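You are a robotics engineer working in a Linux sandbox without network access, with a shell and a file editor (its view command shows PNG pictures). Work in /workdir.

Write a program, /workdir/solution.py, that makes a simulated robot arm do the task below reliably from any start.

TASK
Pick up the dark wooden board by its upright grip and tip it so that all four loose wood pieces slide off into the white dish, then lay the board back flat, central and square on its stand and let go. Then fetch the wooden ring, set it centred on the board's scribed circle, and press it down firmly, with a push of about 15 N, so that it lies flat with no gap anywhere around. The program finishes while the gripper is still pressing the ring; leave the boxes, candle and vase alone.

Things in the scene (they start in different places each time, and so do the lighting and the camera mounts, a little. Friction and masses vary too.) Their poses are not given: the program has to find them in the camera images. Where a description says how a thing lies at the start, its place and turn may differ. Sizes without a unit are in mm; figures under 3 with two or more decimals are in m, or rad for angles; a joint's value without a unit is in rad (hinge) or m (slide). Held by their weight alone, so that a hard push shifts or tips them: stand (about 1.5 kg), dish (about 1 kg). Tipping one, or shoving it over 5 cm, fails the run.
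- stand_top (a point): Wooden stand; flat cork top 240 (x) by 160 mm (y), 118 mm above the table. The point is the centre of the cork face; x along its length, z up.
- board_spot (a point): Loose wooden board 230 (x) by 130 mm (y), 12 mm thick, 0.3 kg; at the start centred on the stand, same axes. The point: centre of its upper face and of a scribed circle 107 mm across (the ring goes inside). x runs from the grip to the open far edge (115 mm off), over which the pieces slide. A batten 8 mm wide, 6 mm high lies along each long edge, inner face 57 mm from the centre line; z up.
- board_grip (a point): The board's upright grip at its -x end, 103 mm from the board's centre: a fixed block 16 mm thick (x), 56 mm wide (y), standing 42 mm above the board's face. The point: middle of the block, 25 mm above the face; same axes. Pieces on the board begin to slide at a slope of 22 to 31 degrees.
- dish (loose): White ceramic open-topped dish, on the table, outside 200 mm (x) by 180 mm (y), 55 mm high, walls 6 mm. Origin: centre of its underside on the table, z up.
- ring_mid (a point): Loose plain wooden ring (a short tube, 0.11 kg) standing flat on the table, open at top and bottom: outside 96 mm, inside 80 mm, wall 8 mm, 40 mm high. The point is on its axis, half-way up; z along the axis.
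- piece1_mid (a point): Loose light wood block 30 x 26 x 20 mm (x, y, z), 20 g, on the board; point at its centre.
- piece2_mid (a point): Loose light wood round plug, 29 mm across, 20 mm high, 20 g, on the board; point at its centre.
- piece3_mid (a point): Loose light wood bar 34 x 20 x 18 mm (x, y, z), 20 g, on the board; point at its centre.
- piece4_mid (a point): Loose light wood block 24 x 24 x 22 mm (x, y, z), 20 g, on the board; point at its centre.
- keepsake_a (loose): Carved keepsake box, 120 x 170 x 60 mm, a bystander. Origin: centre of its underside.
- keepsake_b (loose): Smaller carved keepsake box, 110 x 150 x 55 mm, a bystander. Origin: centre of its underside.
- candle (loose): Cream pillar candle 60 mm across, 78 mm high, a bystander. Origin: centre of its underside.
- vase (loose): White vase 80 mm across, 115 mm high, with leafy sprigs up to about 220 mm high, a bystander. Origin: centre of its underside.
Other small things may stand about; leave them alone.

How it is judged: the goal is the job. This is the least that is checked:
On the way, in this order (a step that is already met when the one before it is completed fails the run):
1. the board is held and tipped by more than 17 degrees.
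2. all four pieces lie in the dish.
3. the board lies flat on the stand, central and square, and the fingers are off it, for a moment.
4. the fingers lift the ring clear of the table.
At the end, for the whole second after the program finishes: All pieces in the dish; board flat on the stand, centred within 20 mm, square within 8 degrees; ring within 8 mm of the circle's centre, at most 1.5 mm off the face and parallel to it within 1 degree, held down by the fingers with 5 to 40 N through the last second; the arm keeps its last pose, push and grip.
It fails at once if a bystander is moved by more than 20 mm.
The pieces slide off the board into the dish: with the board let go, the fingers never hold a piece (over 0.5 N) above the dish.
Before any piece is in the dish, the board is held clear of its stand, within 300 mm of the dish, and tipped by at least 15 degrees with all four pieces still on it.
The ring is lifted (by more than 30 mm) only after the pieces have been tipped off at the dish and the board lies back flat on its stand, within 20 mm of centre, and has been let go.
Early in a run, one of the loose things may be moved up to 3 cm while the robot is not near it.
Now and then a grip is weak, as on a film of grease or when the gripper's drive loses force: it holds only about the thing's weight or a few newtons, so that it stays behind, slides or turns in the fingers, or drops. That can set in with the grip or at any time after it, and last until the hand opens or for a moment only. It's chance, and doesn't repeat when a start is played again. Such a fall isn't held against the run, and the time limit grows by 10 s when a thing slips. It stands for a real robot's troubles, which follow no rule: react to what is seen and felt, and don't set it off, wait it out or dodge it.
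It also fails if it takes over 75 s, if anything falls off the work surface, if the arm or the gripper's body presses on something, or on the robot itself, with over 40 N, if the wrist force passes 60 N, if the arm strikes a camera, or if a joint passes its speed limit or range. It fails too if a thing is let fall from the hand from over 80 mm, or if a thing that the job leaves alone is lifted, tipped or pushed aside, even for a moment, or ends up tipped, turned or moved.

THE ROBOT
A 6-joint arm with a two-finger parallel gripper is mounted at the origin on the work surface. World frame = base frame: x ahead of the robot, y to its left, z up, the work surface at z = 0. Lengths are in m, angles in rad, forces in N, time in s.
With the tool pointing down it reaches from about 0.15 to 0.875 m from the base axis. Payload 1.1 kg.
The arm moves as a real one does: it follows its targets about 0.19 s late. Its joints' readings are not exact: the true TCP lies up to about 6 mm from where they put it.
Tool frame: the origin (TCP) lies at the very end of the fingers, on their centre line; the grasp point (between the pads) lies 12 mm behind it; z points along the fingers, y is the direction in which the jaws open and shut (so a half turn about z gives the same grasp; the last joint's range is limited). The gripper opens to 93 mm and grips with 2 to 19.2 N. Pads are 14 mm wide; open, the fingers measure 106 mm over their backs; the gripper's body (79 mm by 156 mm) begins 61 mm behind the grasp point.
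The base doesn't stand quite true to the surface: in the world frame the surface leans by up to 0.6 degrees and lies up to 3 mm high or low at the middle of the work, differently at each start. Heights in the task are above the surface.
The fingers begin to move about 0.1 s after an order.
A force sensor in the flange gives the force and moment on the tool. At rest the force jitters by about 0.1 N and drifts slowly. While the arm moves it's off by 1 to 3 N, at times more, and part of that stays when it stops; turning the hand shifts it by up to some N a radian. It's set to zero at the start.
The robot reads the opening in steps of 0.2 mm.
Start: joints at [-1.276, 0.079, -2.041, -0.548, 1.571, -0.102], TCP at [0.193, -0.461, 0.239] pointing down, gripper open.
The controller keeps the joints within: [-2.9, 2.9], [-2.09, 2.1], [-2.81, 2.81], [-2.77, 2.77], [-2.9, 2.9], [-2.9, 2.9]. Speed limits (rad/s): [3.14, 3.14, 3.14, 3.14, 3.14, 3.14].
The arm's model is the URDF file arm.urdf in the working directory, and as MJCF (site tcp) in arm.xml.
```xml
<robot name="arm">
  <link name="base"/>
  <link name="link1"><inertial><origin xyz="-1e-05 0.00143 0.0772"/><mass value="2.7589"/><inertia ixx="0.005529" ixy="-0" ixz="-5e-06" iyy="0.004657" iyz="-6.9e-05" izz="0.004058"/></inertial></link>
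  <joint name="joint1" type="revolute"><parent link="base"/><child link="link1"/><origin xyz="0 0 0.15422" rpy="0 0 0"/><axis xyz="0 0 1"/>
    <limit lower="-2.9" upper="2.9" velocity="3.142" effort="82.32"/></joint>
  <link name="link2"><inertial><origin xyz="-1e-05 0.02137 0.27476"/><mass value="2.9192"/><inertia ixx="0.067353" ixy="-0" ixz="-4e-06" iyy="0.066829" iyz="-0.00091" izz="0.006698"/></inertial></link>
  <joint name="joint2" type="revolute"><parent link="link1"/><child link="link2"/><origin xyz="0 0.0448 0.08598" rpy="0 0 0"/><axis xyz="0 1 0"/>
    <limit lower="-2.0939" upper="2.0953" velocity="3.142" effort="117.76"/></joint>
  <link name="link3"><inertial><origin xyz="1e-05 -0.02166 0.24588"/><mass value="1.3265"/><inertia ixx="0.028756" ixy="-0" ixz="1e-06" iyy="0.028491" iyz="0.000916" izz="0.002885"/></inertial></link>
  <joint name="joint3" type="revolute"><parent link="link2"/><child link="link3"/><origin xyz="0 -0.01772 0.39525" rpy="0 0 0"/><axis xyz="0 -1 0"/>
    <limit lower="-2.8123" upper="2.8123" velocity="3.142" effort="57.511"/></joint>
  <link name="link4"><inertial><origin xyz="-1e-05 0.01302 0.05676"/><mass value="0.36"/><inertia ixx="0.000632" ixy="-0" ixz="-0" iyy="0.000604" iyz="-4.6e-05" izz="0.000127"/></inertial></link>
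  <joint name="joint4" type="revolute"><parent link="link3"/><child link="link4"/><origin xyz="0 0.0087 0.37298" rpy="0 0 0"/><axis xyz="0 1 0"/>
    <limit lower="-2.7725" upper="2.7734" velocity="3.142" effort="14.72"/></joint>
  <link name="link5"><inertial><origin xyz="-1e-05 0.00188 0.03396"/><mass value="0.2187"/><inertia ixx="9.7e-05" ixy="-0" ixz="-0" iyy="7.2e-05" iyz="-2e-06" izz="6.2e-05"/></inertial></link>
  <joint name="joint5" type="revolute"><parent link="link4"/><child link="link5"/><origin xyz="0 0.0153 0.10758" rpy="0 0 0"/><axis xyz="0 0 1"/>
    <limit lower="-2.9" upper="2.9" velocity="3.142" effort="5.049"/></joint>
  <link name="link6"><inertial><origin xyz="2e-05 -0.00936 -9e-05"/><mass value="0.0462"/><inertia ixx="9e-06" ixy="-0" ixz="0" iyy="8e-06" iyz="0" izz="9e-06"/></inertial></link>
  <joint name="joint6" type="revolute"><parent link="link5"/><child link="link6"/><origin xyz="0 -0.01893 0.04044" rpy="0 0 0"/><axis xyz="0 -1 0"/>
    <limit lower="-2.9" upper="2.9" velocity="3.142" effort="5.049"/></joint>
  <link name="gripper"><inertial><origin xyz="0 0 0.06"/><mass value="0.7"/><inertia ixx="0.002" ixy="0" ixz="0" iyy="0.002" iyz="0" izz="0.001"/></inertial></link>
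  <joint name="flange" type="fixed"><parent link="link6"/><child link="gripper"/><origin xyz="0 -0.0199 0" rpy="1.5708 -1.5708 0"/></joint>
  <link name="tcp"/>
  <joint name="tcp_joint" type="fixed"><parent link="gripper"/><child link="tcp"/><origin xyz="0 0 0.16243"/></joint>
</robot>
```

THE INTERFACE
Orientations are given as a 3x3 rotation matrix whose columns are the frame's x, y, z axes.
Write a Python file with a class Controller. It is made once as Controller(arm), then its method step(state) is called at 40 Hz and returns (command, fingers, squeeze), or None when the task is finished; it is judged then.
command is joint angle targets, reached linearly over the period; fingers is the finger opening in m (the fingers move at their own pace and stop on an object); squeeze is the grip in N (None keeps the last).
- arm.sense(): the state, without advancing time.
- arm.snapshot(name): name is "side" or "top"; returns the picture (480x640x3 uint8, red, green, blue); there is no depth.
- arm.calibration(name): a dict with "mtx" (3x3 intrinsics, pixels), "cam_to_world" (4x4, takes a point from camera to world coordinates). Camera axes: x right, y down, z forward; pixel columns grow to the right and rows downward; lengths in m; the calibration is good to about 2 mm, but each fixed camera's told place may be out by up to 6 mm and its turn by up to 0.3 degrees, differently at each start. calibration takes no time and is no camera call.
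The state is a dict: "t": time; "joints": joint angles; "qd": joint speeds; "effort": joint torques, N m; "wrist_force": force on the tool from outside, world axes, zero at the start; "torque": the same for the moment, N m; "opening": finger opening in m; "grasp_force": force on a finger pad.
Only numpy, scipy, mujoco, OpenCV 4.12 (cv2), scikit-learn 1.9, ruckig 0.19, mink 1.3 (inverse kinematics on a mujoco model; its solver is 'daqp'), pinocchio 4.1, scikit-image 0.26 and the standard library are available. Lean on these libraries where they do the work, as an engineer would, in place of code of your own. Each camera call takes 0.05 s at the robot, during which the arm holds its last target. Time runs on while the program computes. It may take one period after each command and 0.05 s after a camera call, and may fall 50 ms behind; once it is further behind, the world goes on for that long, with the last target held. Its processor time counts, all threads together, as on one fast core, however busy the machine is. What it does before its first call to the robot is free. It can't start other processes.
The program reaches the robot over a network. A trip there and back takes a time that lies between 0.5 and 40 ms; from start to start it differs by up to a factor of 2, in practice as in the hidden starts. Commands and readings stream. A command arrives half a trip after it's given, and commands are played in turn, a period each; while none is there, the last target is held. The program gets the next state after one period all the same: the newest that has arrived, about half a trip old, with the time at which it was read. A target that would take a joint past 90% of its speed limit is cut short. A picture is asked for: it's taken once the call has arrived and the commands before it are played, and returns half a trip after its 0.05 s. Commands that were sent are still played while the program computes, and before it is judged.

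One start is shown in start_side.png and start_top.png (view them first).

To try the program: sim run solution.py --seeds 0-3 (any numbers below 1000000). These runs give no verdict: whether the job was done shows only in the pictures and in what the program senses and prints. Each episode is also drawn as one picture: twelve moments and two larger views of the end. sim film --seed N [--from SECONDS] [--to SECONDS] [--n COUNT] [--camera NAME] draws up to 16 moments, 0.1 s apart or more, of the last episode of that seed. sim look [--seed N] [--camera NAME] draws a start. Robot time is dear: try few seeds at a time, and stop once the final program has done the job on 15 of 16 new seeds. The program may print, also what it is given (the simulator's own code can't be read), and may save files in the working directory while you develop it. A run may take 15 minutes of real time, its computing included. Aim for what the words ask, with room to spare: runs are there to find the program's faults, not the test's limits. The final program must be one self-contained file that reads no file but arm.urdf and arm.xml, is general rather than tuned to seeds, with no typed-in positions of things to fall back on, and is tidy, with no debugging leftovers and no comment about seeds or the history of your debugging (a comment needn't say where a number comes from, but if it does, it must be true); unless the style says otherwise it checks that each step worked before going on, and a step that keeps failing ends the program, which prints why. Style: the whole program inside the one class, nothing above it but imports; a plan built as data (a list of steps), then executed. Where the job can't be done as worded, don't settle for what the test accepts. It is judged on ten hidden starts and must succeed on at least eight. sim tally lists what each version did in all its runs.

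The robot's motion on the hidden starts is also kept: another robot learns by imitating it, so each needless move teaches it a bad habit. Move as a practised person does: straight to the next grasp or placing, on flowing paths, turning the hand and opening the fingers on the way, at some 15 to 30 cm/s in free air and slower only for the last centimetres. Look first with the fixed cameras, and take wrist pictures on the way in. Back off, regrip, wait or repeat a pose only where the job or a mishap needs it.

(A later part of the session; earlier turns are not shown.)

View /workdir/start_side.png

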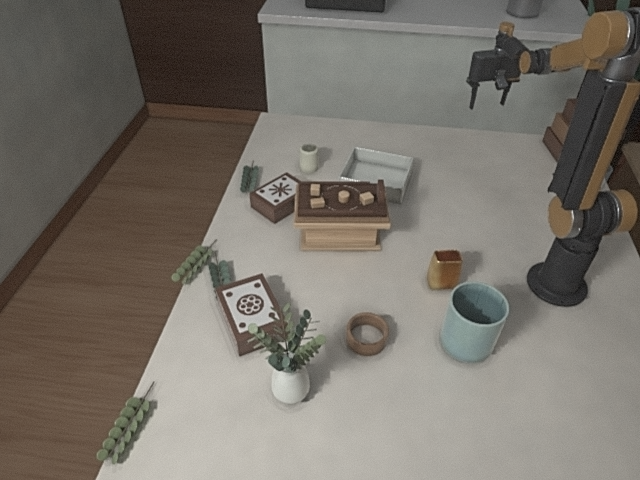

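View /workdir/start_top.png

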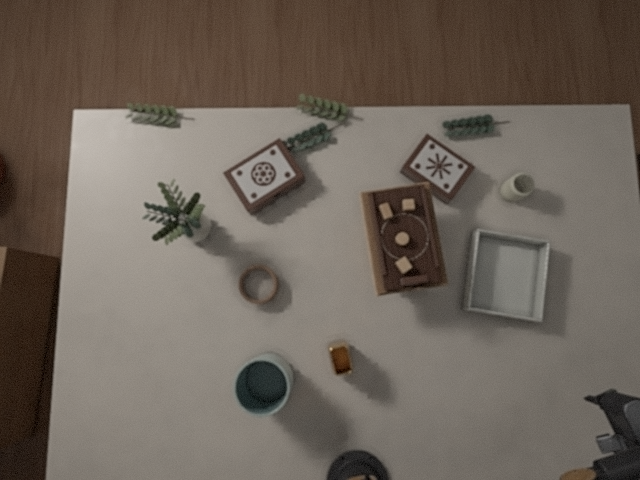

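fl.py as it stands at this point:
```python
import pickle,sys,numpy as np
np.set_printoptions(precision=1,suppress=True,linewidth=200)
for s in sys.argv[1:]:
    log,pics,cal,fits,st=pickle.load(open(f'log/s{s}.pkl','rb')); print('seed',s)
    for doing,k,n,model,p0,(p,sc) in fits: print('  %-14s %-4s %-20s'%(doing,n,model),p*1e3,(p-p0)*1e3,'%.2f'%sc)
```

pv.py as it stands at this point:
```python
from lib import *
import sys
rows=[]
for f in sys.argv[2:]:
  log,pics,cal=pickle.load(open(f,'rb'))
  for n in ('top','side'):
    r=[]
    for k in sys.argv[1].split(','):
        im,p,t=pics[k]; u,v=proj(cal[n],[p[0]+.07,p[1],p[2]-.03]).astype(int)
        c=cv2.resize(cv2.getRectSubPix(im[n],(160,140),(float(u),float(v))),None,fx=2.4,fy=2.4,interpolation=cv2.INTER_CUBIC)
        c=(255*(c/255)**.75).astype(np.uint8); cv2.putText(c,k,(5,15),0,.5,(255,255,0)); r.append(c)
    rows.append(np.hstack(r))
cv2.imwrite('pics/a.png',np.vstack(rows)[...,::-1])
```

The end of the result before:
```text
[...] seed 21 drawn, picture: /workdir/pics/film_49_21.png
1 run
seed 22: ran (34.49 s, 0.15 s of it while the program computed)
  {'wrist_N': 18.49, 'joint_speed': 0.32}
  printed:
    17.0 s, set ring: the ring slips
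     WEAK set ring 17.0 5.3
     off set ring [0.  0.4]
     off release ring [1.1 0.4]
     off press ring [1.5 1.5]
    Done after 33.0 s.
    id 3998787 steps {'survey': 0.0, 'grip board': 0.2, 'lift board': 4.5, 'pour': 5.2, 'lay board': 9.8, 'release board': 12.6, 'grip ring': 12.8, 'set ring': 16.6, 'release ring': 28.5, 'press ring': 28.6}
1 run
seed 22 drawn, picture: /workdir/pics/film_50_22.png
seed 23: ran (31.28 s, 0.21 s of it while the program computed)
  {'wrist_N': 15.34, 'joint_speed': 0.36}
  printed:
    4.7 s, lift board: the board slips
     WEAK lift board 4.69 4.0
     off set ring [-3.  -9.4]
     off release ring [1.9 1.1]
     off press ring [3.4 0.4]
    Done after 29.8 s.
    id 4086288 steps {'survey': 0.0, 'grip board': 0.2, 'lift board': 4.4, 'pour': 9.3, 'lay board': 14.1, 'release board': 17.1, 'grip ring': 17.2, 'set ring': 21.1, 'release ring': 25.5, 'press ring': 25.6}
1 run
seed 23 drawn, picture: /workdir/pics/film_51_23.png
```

```bash
cd /workdir; python - <<'E'
import pickle,numpy as np,cv2
im=np.full((660,1700,3),255,np.uint8)
for k,s in enumerate((21,13)):
    log=pickle.load(open(f'log/s{s}.pkl','rb'))[0]; y0=310+330*k
    t=np.array([l['t'] for l in log]); p=np.array([l['tcp'][:3,3] for l in log]); ok=np.r_[True,np.diff(t)>0]; t,p=t[ok],p[ok]
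    v=np.linalg.norm(np.gradient(p,t,axis=0),axis=1)
    for val,col in((v*800,(0,0,255)),(p[:,2]*1000,(255,0,0)),(np.array([l['opening'] for l in log])[ok]*1000,(0,150,0))):
        cv2.polylines(im,[np.c_[t*62,y0-val].astype(np.int32)],False,col,1)
    last=None
    for l in log:
        if l['tag']!=last: last=l['tag']; x=int(l['t']*62); cv2.line(im,(x,y0),(x,y0-300),(180,180,180)); cv2.putText(im,last,(x,y0-290+len(last)%4*12),0,.4,(0,0,0))
cv2.imwrite('pics/a.png',im)
E
cat solution.py | sed -n '1,470p'
```

View /workdir/pics/a.png

```text
import itertools
from collections import Counter, deque

import cv2
import mink
import mujoco
import numpy as np
import ruckig
from scipy.optimize import differential_evolution
from scipy.spatial.transform import Rotation


class Controller:
    """Tips the pieces off the board into the dish, lays the board back and presses the ring onto it.

    A thing's pose is (x, y, z, yaw) as the top camera sees it; adding `self.shift` gives the arm's
    coordinates. A hand pose is (x, y, z, yaw, pitch) of the TCP, with the jaws closing along the yaw.
    The steps of the plan are generators that yield once per period and return a reason if they fail.
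    """

    DT = 0.025
    TRIES = 3
    SQUEEZE = 19.2
    FIRM = 13.0  # least pad force of a sound grip
    PUSH = 15.0
    STIFFNESS = np.array([1670.0, 1670, 820, 330, 330, 330])  # N m per rad
    HAND_DOWN = np.array([[0.0, 1, 0], [1, 0, 0], [0, 0, -1]])

    STAND = (0.120, 0.080, 0.118)  # half length, half width, height
    BOARD = (0.115, 0.065, 0.012)
    DISH = (0.100, 0.090, 0.055)
    PIECE_AREA = 0.00067  # of one piece seen from above
    CIRCLE_R = 0.0535
    GRIP_X, GRIP_THICK = -0.103, 0.016
    RING_IN, RING_MID, RING_OUT, RING_H = 0.040, 0.044, 0.048, 0.040

    GRIP_Z = 0.012  # fingertips above the board's face when they hold its grip
    PINCH_Z = 0.018  # fingertips above the ring's lower edge when they hold its wall
    CARRY_Z = 0.205
    TRAVEL_Z = 0.225
    AREA = (0.06, 0.88, -0.62, 0.62)  # x and y range that is searched
    LIGHT, WARMTH = 0, 1  # the planes of a picture

    def __init__(self, arm):
        cv2.setNumThreads(1)
        self.arm = arm
        model = mujoco.MjModel.from_xml_path("arm.xml")
        self.target, self.actual = mink.Configuration(model), mink.Configuration(model)
        self.limits = [mink.ConfigurationLimit(model)]
        self.task = mink.FrameTask("tcp", "site", position_cost=1.0, orientation_cost=0.3)
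        self.wrenches = deque(maxlen=4)
        self.read(arm.sense())
        self.target.update(self.state["joints"])
        self.goal = np.array([*self.tcp[:3, 3], np.arctan2(self.tcp[1, 1], self.tcp[0, 1]), 0.0])
        self.strokes = []
        self.fingers = self.state["opening"]
        self.push = 0.0
        self.board_pitch = 0.0
        self.emptied = False

        # name, action, what is watched meanwhile, what is done after a failure, where to resume then
        plan = [
            ("survey", self.survey, None, None, "survey"),
            ("grip board", self.grip_board, None, self.refind_board, "grip board"),
            ("lift board", self.lift_board, self.board_slips, self.rescue_board, "grip board"),
            ("pour", self.pour, self.board_slips, self.rescue_board, "grip board"),
            ("lay board", self.lay_board, self.board_slips, self.rescue_board, "grip board"),
            ("release board", self.release_board, None, self.refind_board, "grip board"),
            ("check dish", self.check_dish, None, None, "check dish"),
            ("grip ring", self.grip_ring, None, self.refind_ring, "grip ring"),
            ("set ring", self.set_ring, self.ring_slips, self.rescue_ring, "grip ring"),
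            ("release ring", self.release_ring, None, self.refind_ring, "grip ring"),
            ("press ring", self.press_ring, None, self.refind_ring, "grip ring"),
        ]
        self.program = self.execute(plan)

    def step(self, state):
        self.read(state)
        try:
            next(self.program)
        except StopIteration:
            return None
        for stroke in self.strokes:
            stroke["t"] += self.DT
        self.strokes = [s for s in self.strokes if s["t"] < s["profile"].duration]
        return self.joints_for(self.commanded()), self.fingers, self.SQUEEZE

    def execute(self, plan):
        names = [row[0] for row in plan]
        failures = Counter()
        index = 0
        while index < len(plan):
            self.doing, action, watch, recover, resume = plan[index]
            trouble = yield from self.watched(action(), watch)
            if not trouble:
                index += 1
                continue
            failures[self.doing] += 1
            print(f"{self.state['t']:.1f} s, {self.doing}: {trouble}")
            if failures[self.doing] == self.TRIES:
                print(f"Stopped: '{self.doing}' failed {self.TRIES} times.")
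                return
            trouble = yield from (recover() if recover else self.wait(0.2))
            if trouble:
                print(f"Stopped: {trouble}.")
                return
            index = names.index(resume)
        print(f"Done after {self.state['t']:.1f} s.")

    def watched(self, action, watch):
        """Run an action; if the watch reports something, stop the arm and return that."""
        while True:
            report = watch and watch()
            if report:
                self.halt()
                return report
            try:
                next(action)
            except StopIteration as end:
                return end.value
            yield

    # ---- The board

    def survey(self):
        top, side = self.look("top"), self.look("side")
        self.overview = top
        self.stand, seen = self.find_stand(top)
        if seen < 0.3:
            return "no stand in view"
        self.board, _ = self.fit(top, self.board_marks, self.board_home(), 0.009)
        from_side, seen = self.fit(side, self.board_marks, self.board, 0.021, 0.05)
        if seen < 0.2:
            return "no board on the stand"
        self.side_shift = (from_side - self.board) * [1, 1, 0, 0]
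        self.shift = self.side_shift * [0.5, 0.35, 0, 0]
        self.dish, seen = self.find_dish(top)
        if seen < 0.15:
            return "no dish in view"
        self.ring, seen = self.find_ring(top)
        if seen < 0.25:
            return "no ring in view"
        self.first_ring = self.ring
        yield

    def board_home(self):
        return self.stand + [0, 0, self.BOARD[2], 0]

    def at_grip(self, board, height=0.0, pitch=0.0):
        """The hand pose that holds the grip of a board at this pose, drawn back by `height`."""
        return np.array([*self.place([self.GRIP_X, 0, self.GRIP_Z + height], board + self.shift, pitch), board[3], pitch])

    def grip_board(self):
        on_stand = self.board[2] == self.board_home()[2]
        self.fingers = 0.046
        yield from self.travel(self.at_grip(self.board, 0.044, self.board_pitch))
        if on_stand:
            moved = self.board_moved(self.look("side"), 0.036)
            if np.linalg.norm(moved[:2]) > 0.004 or abs(moved[3]) > 0.06:
                self.board = self.board + moved
                yield from self.glide(self.at_grip(self.board, 0.044), 0.15)
        self.unloaded = self.wrench()
        grip = self.at_grip(self.board, 0.0, self.board_pitch)

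        def blocked():
            # The jaws narrow once they straddle the grip, so that they pass a piece lying next to it.
            if self.tcp[2, 3] < grip[2] + 0.029:
                self.fingers = self.GRIP_THICK + 0.003
            return self.wrench()[2] - self.unloaded[2] > 5.5

        if (yield from self.watched(itertools.chain(self.glide(grip, 0.06), self.wait(0.15)), blocked)):
            if self.tcp[2, 3] > grip[2] + 0.015:
                return "the fingers hit something"
            # A fingertip has met a piece: grip just above it, so that it stays free to slide.
            self.goal[2] = self.tcp[2, 3] + 0.002
            yield from self.wait(0.3)
        trouble = yield from self.close_on(self.GRIP_THICK)
        if trouble:
            return trouble
        if on_stand:
            self.top, side = self.look("top"), self.look("side")
            # The jaws pull the grip to their middle, which shows how far the arm is from the cameras' reckoning.
            along = self.frame(self.board)[:, 0]
            pulled = along * (self.board_moved(side, 0.012) @ along)
            self.board, self.shift = self.board + pulled, self.shift - pulled
        self.dish = self.track(self.dish_marks, self.dish, 0.18, turn=0.25)

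    def board_moved(self, side, span):
        pose, seen = self.fit(side, self.board_marks, self.board + self.side_shift, span, 0.05)
        return pose - self.side_shift - self.board if seen > 0.2 else np.zeros(4)

    def board_slips(self):
        if abs(self.state["opening"] - self.held_width) > 0.0015 or self.state["grasp_force"] < self.FIRM:
            return "the board slips"

    def lift_board(self):
        start = self.goal.copy()
        self.add_stroke([*start[:2], self.CARRY_Z, start[3], 0], 0.15, 0.8)
        while self.tcp[2, 3] < self.CARRY_Z - 0.043:
            yield
        moment = (self.wrench() - self.unloaded)[3:] @ self.frame(start)[:3, 1]
        if moment < 0.15:
            return "the board did not come up with the hand"

    def at_dish(self, heading, pitch, lowest):
        """The hand pose, no lower than `lowest`, that holds the board's open edge over the near half of the dish."""
        edge = self.place([self.BOARD[0] - self.GRIP_X, 0, -self.GRIP_Z - self.BOARD[2]], [0, 0, 0, heading], pitch)
        x, y, z = self.place([-0.046, 0, self.DISH[2] + 0.018], [*(self.dish + self.shift)[:3], heading]) - edge
        return np.array([x, y, max(z, lowest), heading, pitch])

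    def pour_heading(self):
        """The heading with room for the tipped board that needs the least travel and turning, and that room."""
        room = self.room_map(self.top)
        outline = self.rectangle(*self.BOARD[:2], -self.BOARD[2], 0.02)[0] - [self.GRIP_X, 0, self.GRIP_Z]
        options = []
        for heading in np.arctan2(self.dish[1], self.dish[0]) + np.linspace(-0.8, 0.8, 17):
            hand = self.at_dish(heading, 0.36, 0.0)
            free = room(self.place(outline, hand, hand[4]))
            effort = np.linalg.norm((hand - self.goal)[:2]) + 0.3 * abs(heading - self.goal[3])
            options.append((15 * max(0.0, 0.03 - free) + self.awkwardness(hand) + effort, heading, free))
        return min(options)[1:]

    def pour(self):
        if self.emptied:
            return None
        heading, room = self.pour_heading()
        lowest = 0.0 if room > 0.02 else self.CARRY_Z
        yield from self.glide(self.at_dish(heading, 0.17, self.CARRY_Z), 0.24, accel=0.6, blend=0.3)
        yield from self.glide(self.at_dish(heading, 0.36, lowest), 0.1, spin=0.45, blend=0.2)
        for pitch in (0.66, 0.78, 0.9):
            yield from self.glide(self.at_dish(heading, pitch, lowest), 0.1, spin=0.25)
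            yield from self.wait(0.2)
            self.look_at_bare_stand()
            centre = self.place([-self.GRIP_X, 0, -self.GRIP_Z], self.goal, pitch)
            self.emptied = self.is_empty(self.look("side"), [*centre, heading] - self.shift + self.side_shift, pitch)
            if self.emptied:
                yield from self.glide(self.at_dish(heading, 0.1, self.CARRY_Z), 0.2, spin=0.9, blend=0.3)
                return None
        return "pieces stay on the board"

    def look_at_bare_stand(self):
        self.top = self.look("top")
        self.stand = self.track(self.stand_marks, self.stand, 0.4, turn=0.1)

    def lay_board(self):
        rest = self.at_grip(self.board_home())
        yield from self.glide(self.raised(rest, self.CARRY_Z - rest[2]), 0.26, blend=0.3)
        if not (yield from self.touch_down(rest, 0.006, 4.0)):
            return "the board did not meet the stand"

    def release_board(self):
        self.fingers = 0.044
        yield from self.wait(0.15)
        self.top, side = self.look("top"), self.look("side")
        self.board_side, seen = self.fit(side, self.board_marks, self.board_home() + self.side_shift, 0.024, 0.1)
        self.board, _ = self.fit(self.top, self.board_marks, self.board_side - self.side_shift, 0.003)
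        off = self.board - self.board_home()
        if seen < 0.25 or np.linalg.norm(off[:2]) > 0.012 or abs(off[3]) > 0.09:
            return "the board is not central and square on its stand"
        self.ring = self.track(self.ring_marks, self.ring, 0.25)

    def check_dish(self):
        """Pieces can hide one another in the dish, so a short count is held against those seen outside it."""
        inside, outside = self.count_pieces(self.top)
        if inside < 1.5 or (inside < 4.0 and outside):
            yield
            self.top = self.look("top")
            return "not all the pieces are in the dish"

    def rescue_board(self):
        """Set a slipping board down at once: on the stand if it is over it, else on a clear part of the table."""
        spot = self.board_home()
        if np.linalg.norm(self.tcp[:2, 3] - self.at_grip(spot)[:2]) > 0.08:
            spot = self.clear_spot()
        yield from self.set_down(self.at_grip(spot))
        return (yield from self.refind_board(spot))

    def clear_spot(self):
        """A pose on the table with room for board and hand, reached by trailing the board's sagging end."""
        room = self.room_map(self.overview, also=self.dish_outline())
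        cover = self.lattice([4, 2, 0]) * [self.BOARD[0] / 4, self.BOARD[1] / 2, 0]
        cover = np.vstack([cover, self.hand_outline() + [self.GRIP_X, 0, self.GRIP_Z]])
        below = [*self.tcp[:2, 3], self.BOARD[2], self.goal[3]]
        options = []
        for ahead, aside, turn in self.lattice([4, 5, 1]) * [0.04, 0.04, 0.45] - [0.06, 0, 0]:
            pose = np.array([*self.place([ahead - self.GRIP_X, aside, 0], below), self.goal[3] + turn])
            tight = max(0.0, 0.025 - room(self.place(cover, pose)))
            effort = np.hypot(ahead, aside) + 2 * max(0.0, ahead) + 0.2 * abs(turn)
            options.append((30 * tight + self.awkwardness(self.at_grip(pose)) + effort, pose))
        return min(options, key=lambda option: option[0])[1]

    def refind_board(self, spot=None):
        """Look for the board where it was put down; failing that, step back and look for it in any pose."""
        spot = self.board_home() if spot is None else spot
        self.fingers = 0.046
        yield from self.wait(0.35)
        side = self.look("side")
        pose, seen = self.fit(side, self.board_marks, spot + self.side_shift, 0.045, 0.25)
        self.board, self.board_pitch = pose - self.side_shift, 0.0
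        if seen < 0.28:
            yield from self.step_back()
            self.top, side = self.look("top"), self.look("side")
            pose, seen = self.find_fallen_board(self.top, side)
            if seen < 0.2 or abs(pose[4]) > 0.55 or abs(pose[5]) > 0.4:
                return "the board is not found lying with its grip up"
            self.board, self.board_pitch = pose[:4], pose[4]
        if self.board[2] < self.STAND[2] - 0.03:
            self.look_at_bare_stand()
        self.emptied = self.emptied or self.is_empty(side, self.board + self.side_shift, self.board_pitch)

    # ---- The ring

    def at_wall(self, ring, yaw, height=0.0):
        """The hand pose that pinches the wall of a ring lying ahead of it, raised by `height`."""
        point = self.frame([*(ring + self.shift)[:3], yaw]) @ [-self.RING_MID, 0, self.PINCH_Z + height, 1]
        return np.array([*point[:3], yaw, 0.0])

    def pinch_yaw(self):
        """The yaw with room for the gripper's body and camera that needs the least turning."""
        bearing = np.arctan2(self.board[1], self.board[0])
        if self.ring[2] > self.STAND[2]:
            return bearing
        room = self.room_map(self.overview, except_for=self.ring_outline(self.first_ring))
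        body = self.hand_outline()

        def cost(yaw):
            tight = max(0.0, 0.035 - room(self.place(body, self.at_wall(self.ring, yaw))))
            return 100 * tight + 0.25 * (abs(yaw - self.goal[3]) + abs(yaw - bearing)) + 0.1 * abs(yaw - bearing)

        return min(np.arctan2(self.ring[1], self.ring[0]) + np.linspace(-2.6, 0.9, 36), key=cost)

    def grip_ring(self):
        self.fingers = 0.044
        pinch = self.at_wall(self.ring, self.pinch_yaw())
        yield from self.travel(self.raised(pinch, 0.036), blend=0.25)
        unloaded = self.wrench()
        if (yield from self.watched(itertools.chain(self.glide(pinch, 0.08), self.wait(0.1)),
                                    lambda: self.wrench()[2] - unloaded[2] > 8)):
            return "the fingers hit something"
        return (yield from self.close_on(self.RING_OUT - self.RING_IN))

    def ring_slips(self):
        if self.state["opening"] < self.held_width - 0.003:
            return "the ring slipped out"
        if self.state["grasp_force"] < self.FIRM and np.linalg.norm(self.tcp[:3, 3] - self.held_at[:3]) < 0.06:
            return "the ring slips"

    def ring_offset(self, height):
        """Where the ring is from the circle's centre, each camera measuring against its own view of the board.

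        The side camera gives x; it cannot tell y from height, so y comes from the top camera.
        """
        side, top = self.look("side"), self.look("top")
        pose, seen_side = self.fit(side, self.ring_on_board_marks, self.board_side + [0, 0, height, 0], 0.021)
        x = pose[0] - self.board_side[0]
        pose, seen_top = self.fit(top, self.rim_marks, self.board + [x, 0, height, 0], (0, 0.021))
        return (pose - self.board)[:2] if min(seen_side, seen_top) > 0.18 else None

    def set_ring(self):
        rest = self.at_wall(self.board, np.arctan2(self.board[1], self.board[0]))
        yield from self.travel(self.raised(rest, 0.024))
        yield from self.wait(0.2)
        offset = self.ring_offset(0.024)
        if offset is None:
            return "the ring is not seen in the fingers"
        rest[:2] -= offset
        if not (yield from self.touch_down(rest, 0.008, 2.5)):
            return "the ring did not meet the board"

    def release_ring(self):
        self.fingers = 0.028
        yield from self.wait(0.1)
        return self.ring_off_centre(0.005)

    def ring_off_centre(self, limit):
        offset = self.ring_offset(0.0)
        if offset is None:
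            return "the ring is not seen on the board"
        if np.linalg.norm(offset) > limit:
            return f"the ring is {1000 * np.linalg.norm(offset):.0f} mm off centre"
        return None

    def press_ring(self):
        """Both fingertips push on the rim, on opposite sides, so that the ring is loaded evenly."""
        pinch = self.goal.copy()
        rim = pinch.copy()
        rim[:3] = self.place([self.RING_MID, 0, self.RING_H - self.PINCH_Z], pinch)
        yield from self.glide(self.raised(pinch, self.RING_H), 0.15, blend=0.12)
        yield from self.glide(self.raised(rim, self.PINCH_Z), 0.15, blend=0.3)
        self.fingers = 2 * self.RING_IN + 0.002
        yield from self.wait(0.35)
        unloaded = self.wrench()
        if not (yield from self.touch_down(rim, 0.009, 2.5)):
            return "the fingers missed the rim"
        if self.tcp[2, 3] < pinch[2] + 0.008:
            return "the fingers slid past the rim"
        across = self.frame(rim)[:3, 1]
        steady = 0
        for _ in range(round(5.0 / self.DT)):
            force, moment = np.split(self.wrench() - unloaded, 2)
            rocking = (moment - np.cross(0.162 * self.tcp[:3, 2], force)) @ across
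            self.push = np.clip(self.push + self.DT * 2.0 * (self.PUSH - force[2]), 0, 2 * self.PUSH)
            self.goal[:2] += self.DT * 0.0003 * force[:2]
            self.goal[4] = np.clip(self.goal[4] + self.DT * 0.025 * rocking, -0.04, 0.04)
            steady = steady + 1 if abs(force[2] - self.PUSH) < 1.5 else 0
            if steady * self.DT > 0.5:
                break
            yield
        trouble = self.ring_off_centre(0.0065)
        if not trouble and abs(self.wrench()[2] - unloaded[2] - self.PUSH) > 4:
            return "the push does not hold"
        return trouble

    def rescue_ring(self):
        """A ring that is still in the fingers is put down before they open."""
        if np.linalg.norm(self.tcp[:3, 3] - self.held_at[:3]) < 0.07:
            yield from self.set_down(self.held_at)
        elif np.linalg.norm(self.tcp[:2, 3] - self.board[:2]) < 0.08:
            yield from self.set_down(self.at_wall(self.board, self.goal[3]))
        return (yield from self.refind_ring())

    def refind_ring(self):
        """Find the ring on the board or on the table; the side camera confirms which of the two."""
        yield from self.step_back()
        self.top, side = self.look("top"), self.look("side")
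        on_board = self.fit(self.top, self.rim_marks, self.board, 0.075)
        for (pose, seen), model in ((on_board, self.ring_on_board_marks), (self.find_ring(self.top), self.ring_marks)):
            if seen > 0.25 and self.fit(side, model, pose + self.side_shift, 0.009)[1] > 0.15:
                self.ring = pose
                return None
        return "the ring is not found standing on the board or the table"

    # ---- Moving and feeling

    def read(self, state):
        self.state = state
        self.wrenches.append(np.concatenate([state["wrist_force"], state["torque"]]))
        self.actual.update(state["joints"])
        self.tcp = self.actual.get_transform_frame_to_world("tcp", "site").as_matrix()

    def wrench(self):
        return np.mean(self.wrenches, axis=0)

    def hand_outline(self):
        """Points around the underside of the gripper's body and of its camera, from the TCP."""
        return np.vstack([self.rectangle(0.078, 0.040, 0.073, 0.02)[0],
                          self.rectangle(0.025, 0.020, 0.073, 0.02)[0] - [0, 0.055, 0]])

    @staticmethod
    def awkwardness(hand):
        """A cost for hand poses that twist the wrist far or crowd the base."""
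        twist = abs(hand[3] - np.arctan2(hand[1], hand[0]))
        return 6 * max(0.0, twist - 0.9) + 30 * max(0.0, 0.3 - 0.5 * hand[2] - np.hypot(*hand[:2]))

    def joints_for(self, hand):
        T = self.frame(hand, hand[4])
        T[:3, :3] = T[:3, :3] @ self.HAND_DOWN
        self.task.set_target(mink.SE3.from_matrix(T))
        for _ in range(2):
            change = mink.solve_ik(self.target, [self.task], 1.0, "daqp", damping=1e-6, limits=self.limits)
            self.target.integrate_inplace(change, 1.0)
        # The joints are springs: winding them up along J'F pushes straight down without shoving sideways.
        jacobian = self.target.get_frame_jacobian("tcp", "site")[:3]
        return self.target.q + jacobian.T @ (-self.push * T[2, :3]) / self.STIFFNESS

    def commanded(self):
        """The hand pose of this period. Strokes that overlap in time add up, which rounds the corners."""
        return self.goal - sum(s["change"] * (1 - s["profile"].at_time(s["t"])[0][0]) for s in self.strokes)

    def add_stroke(self, hand, speed, accel, spin=1.3):
```

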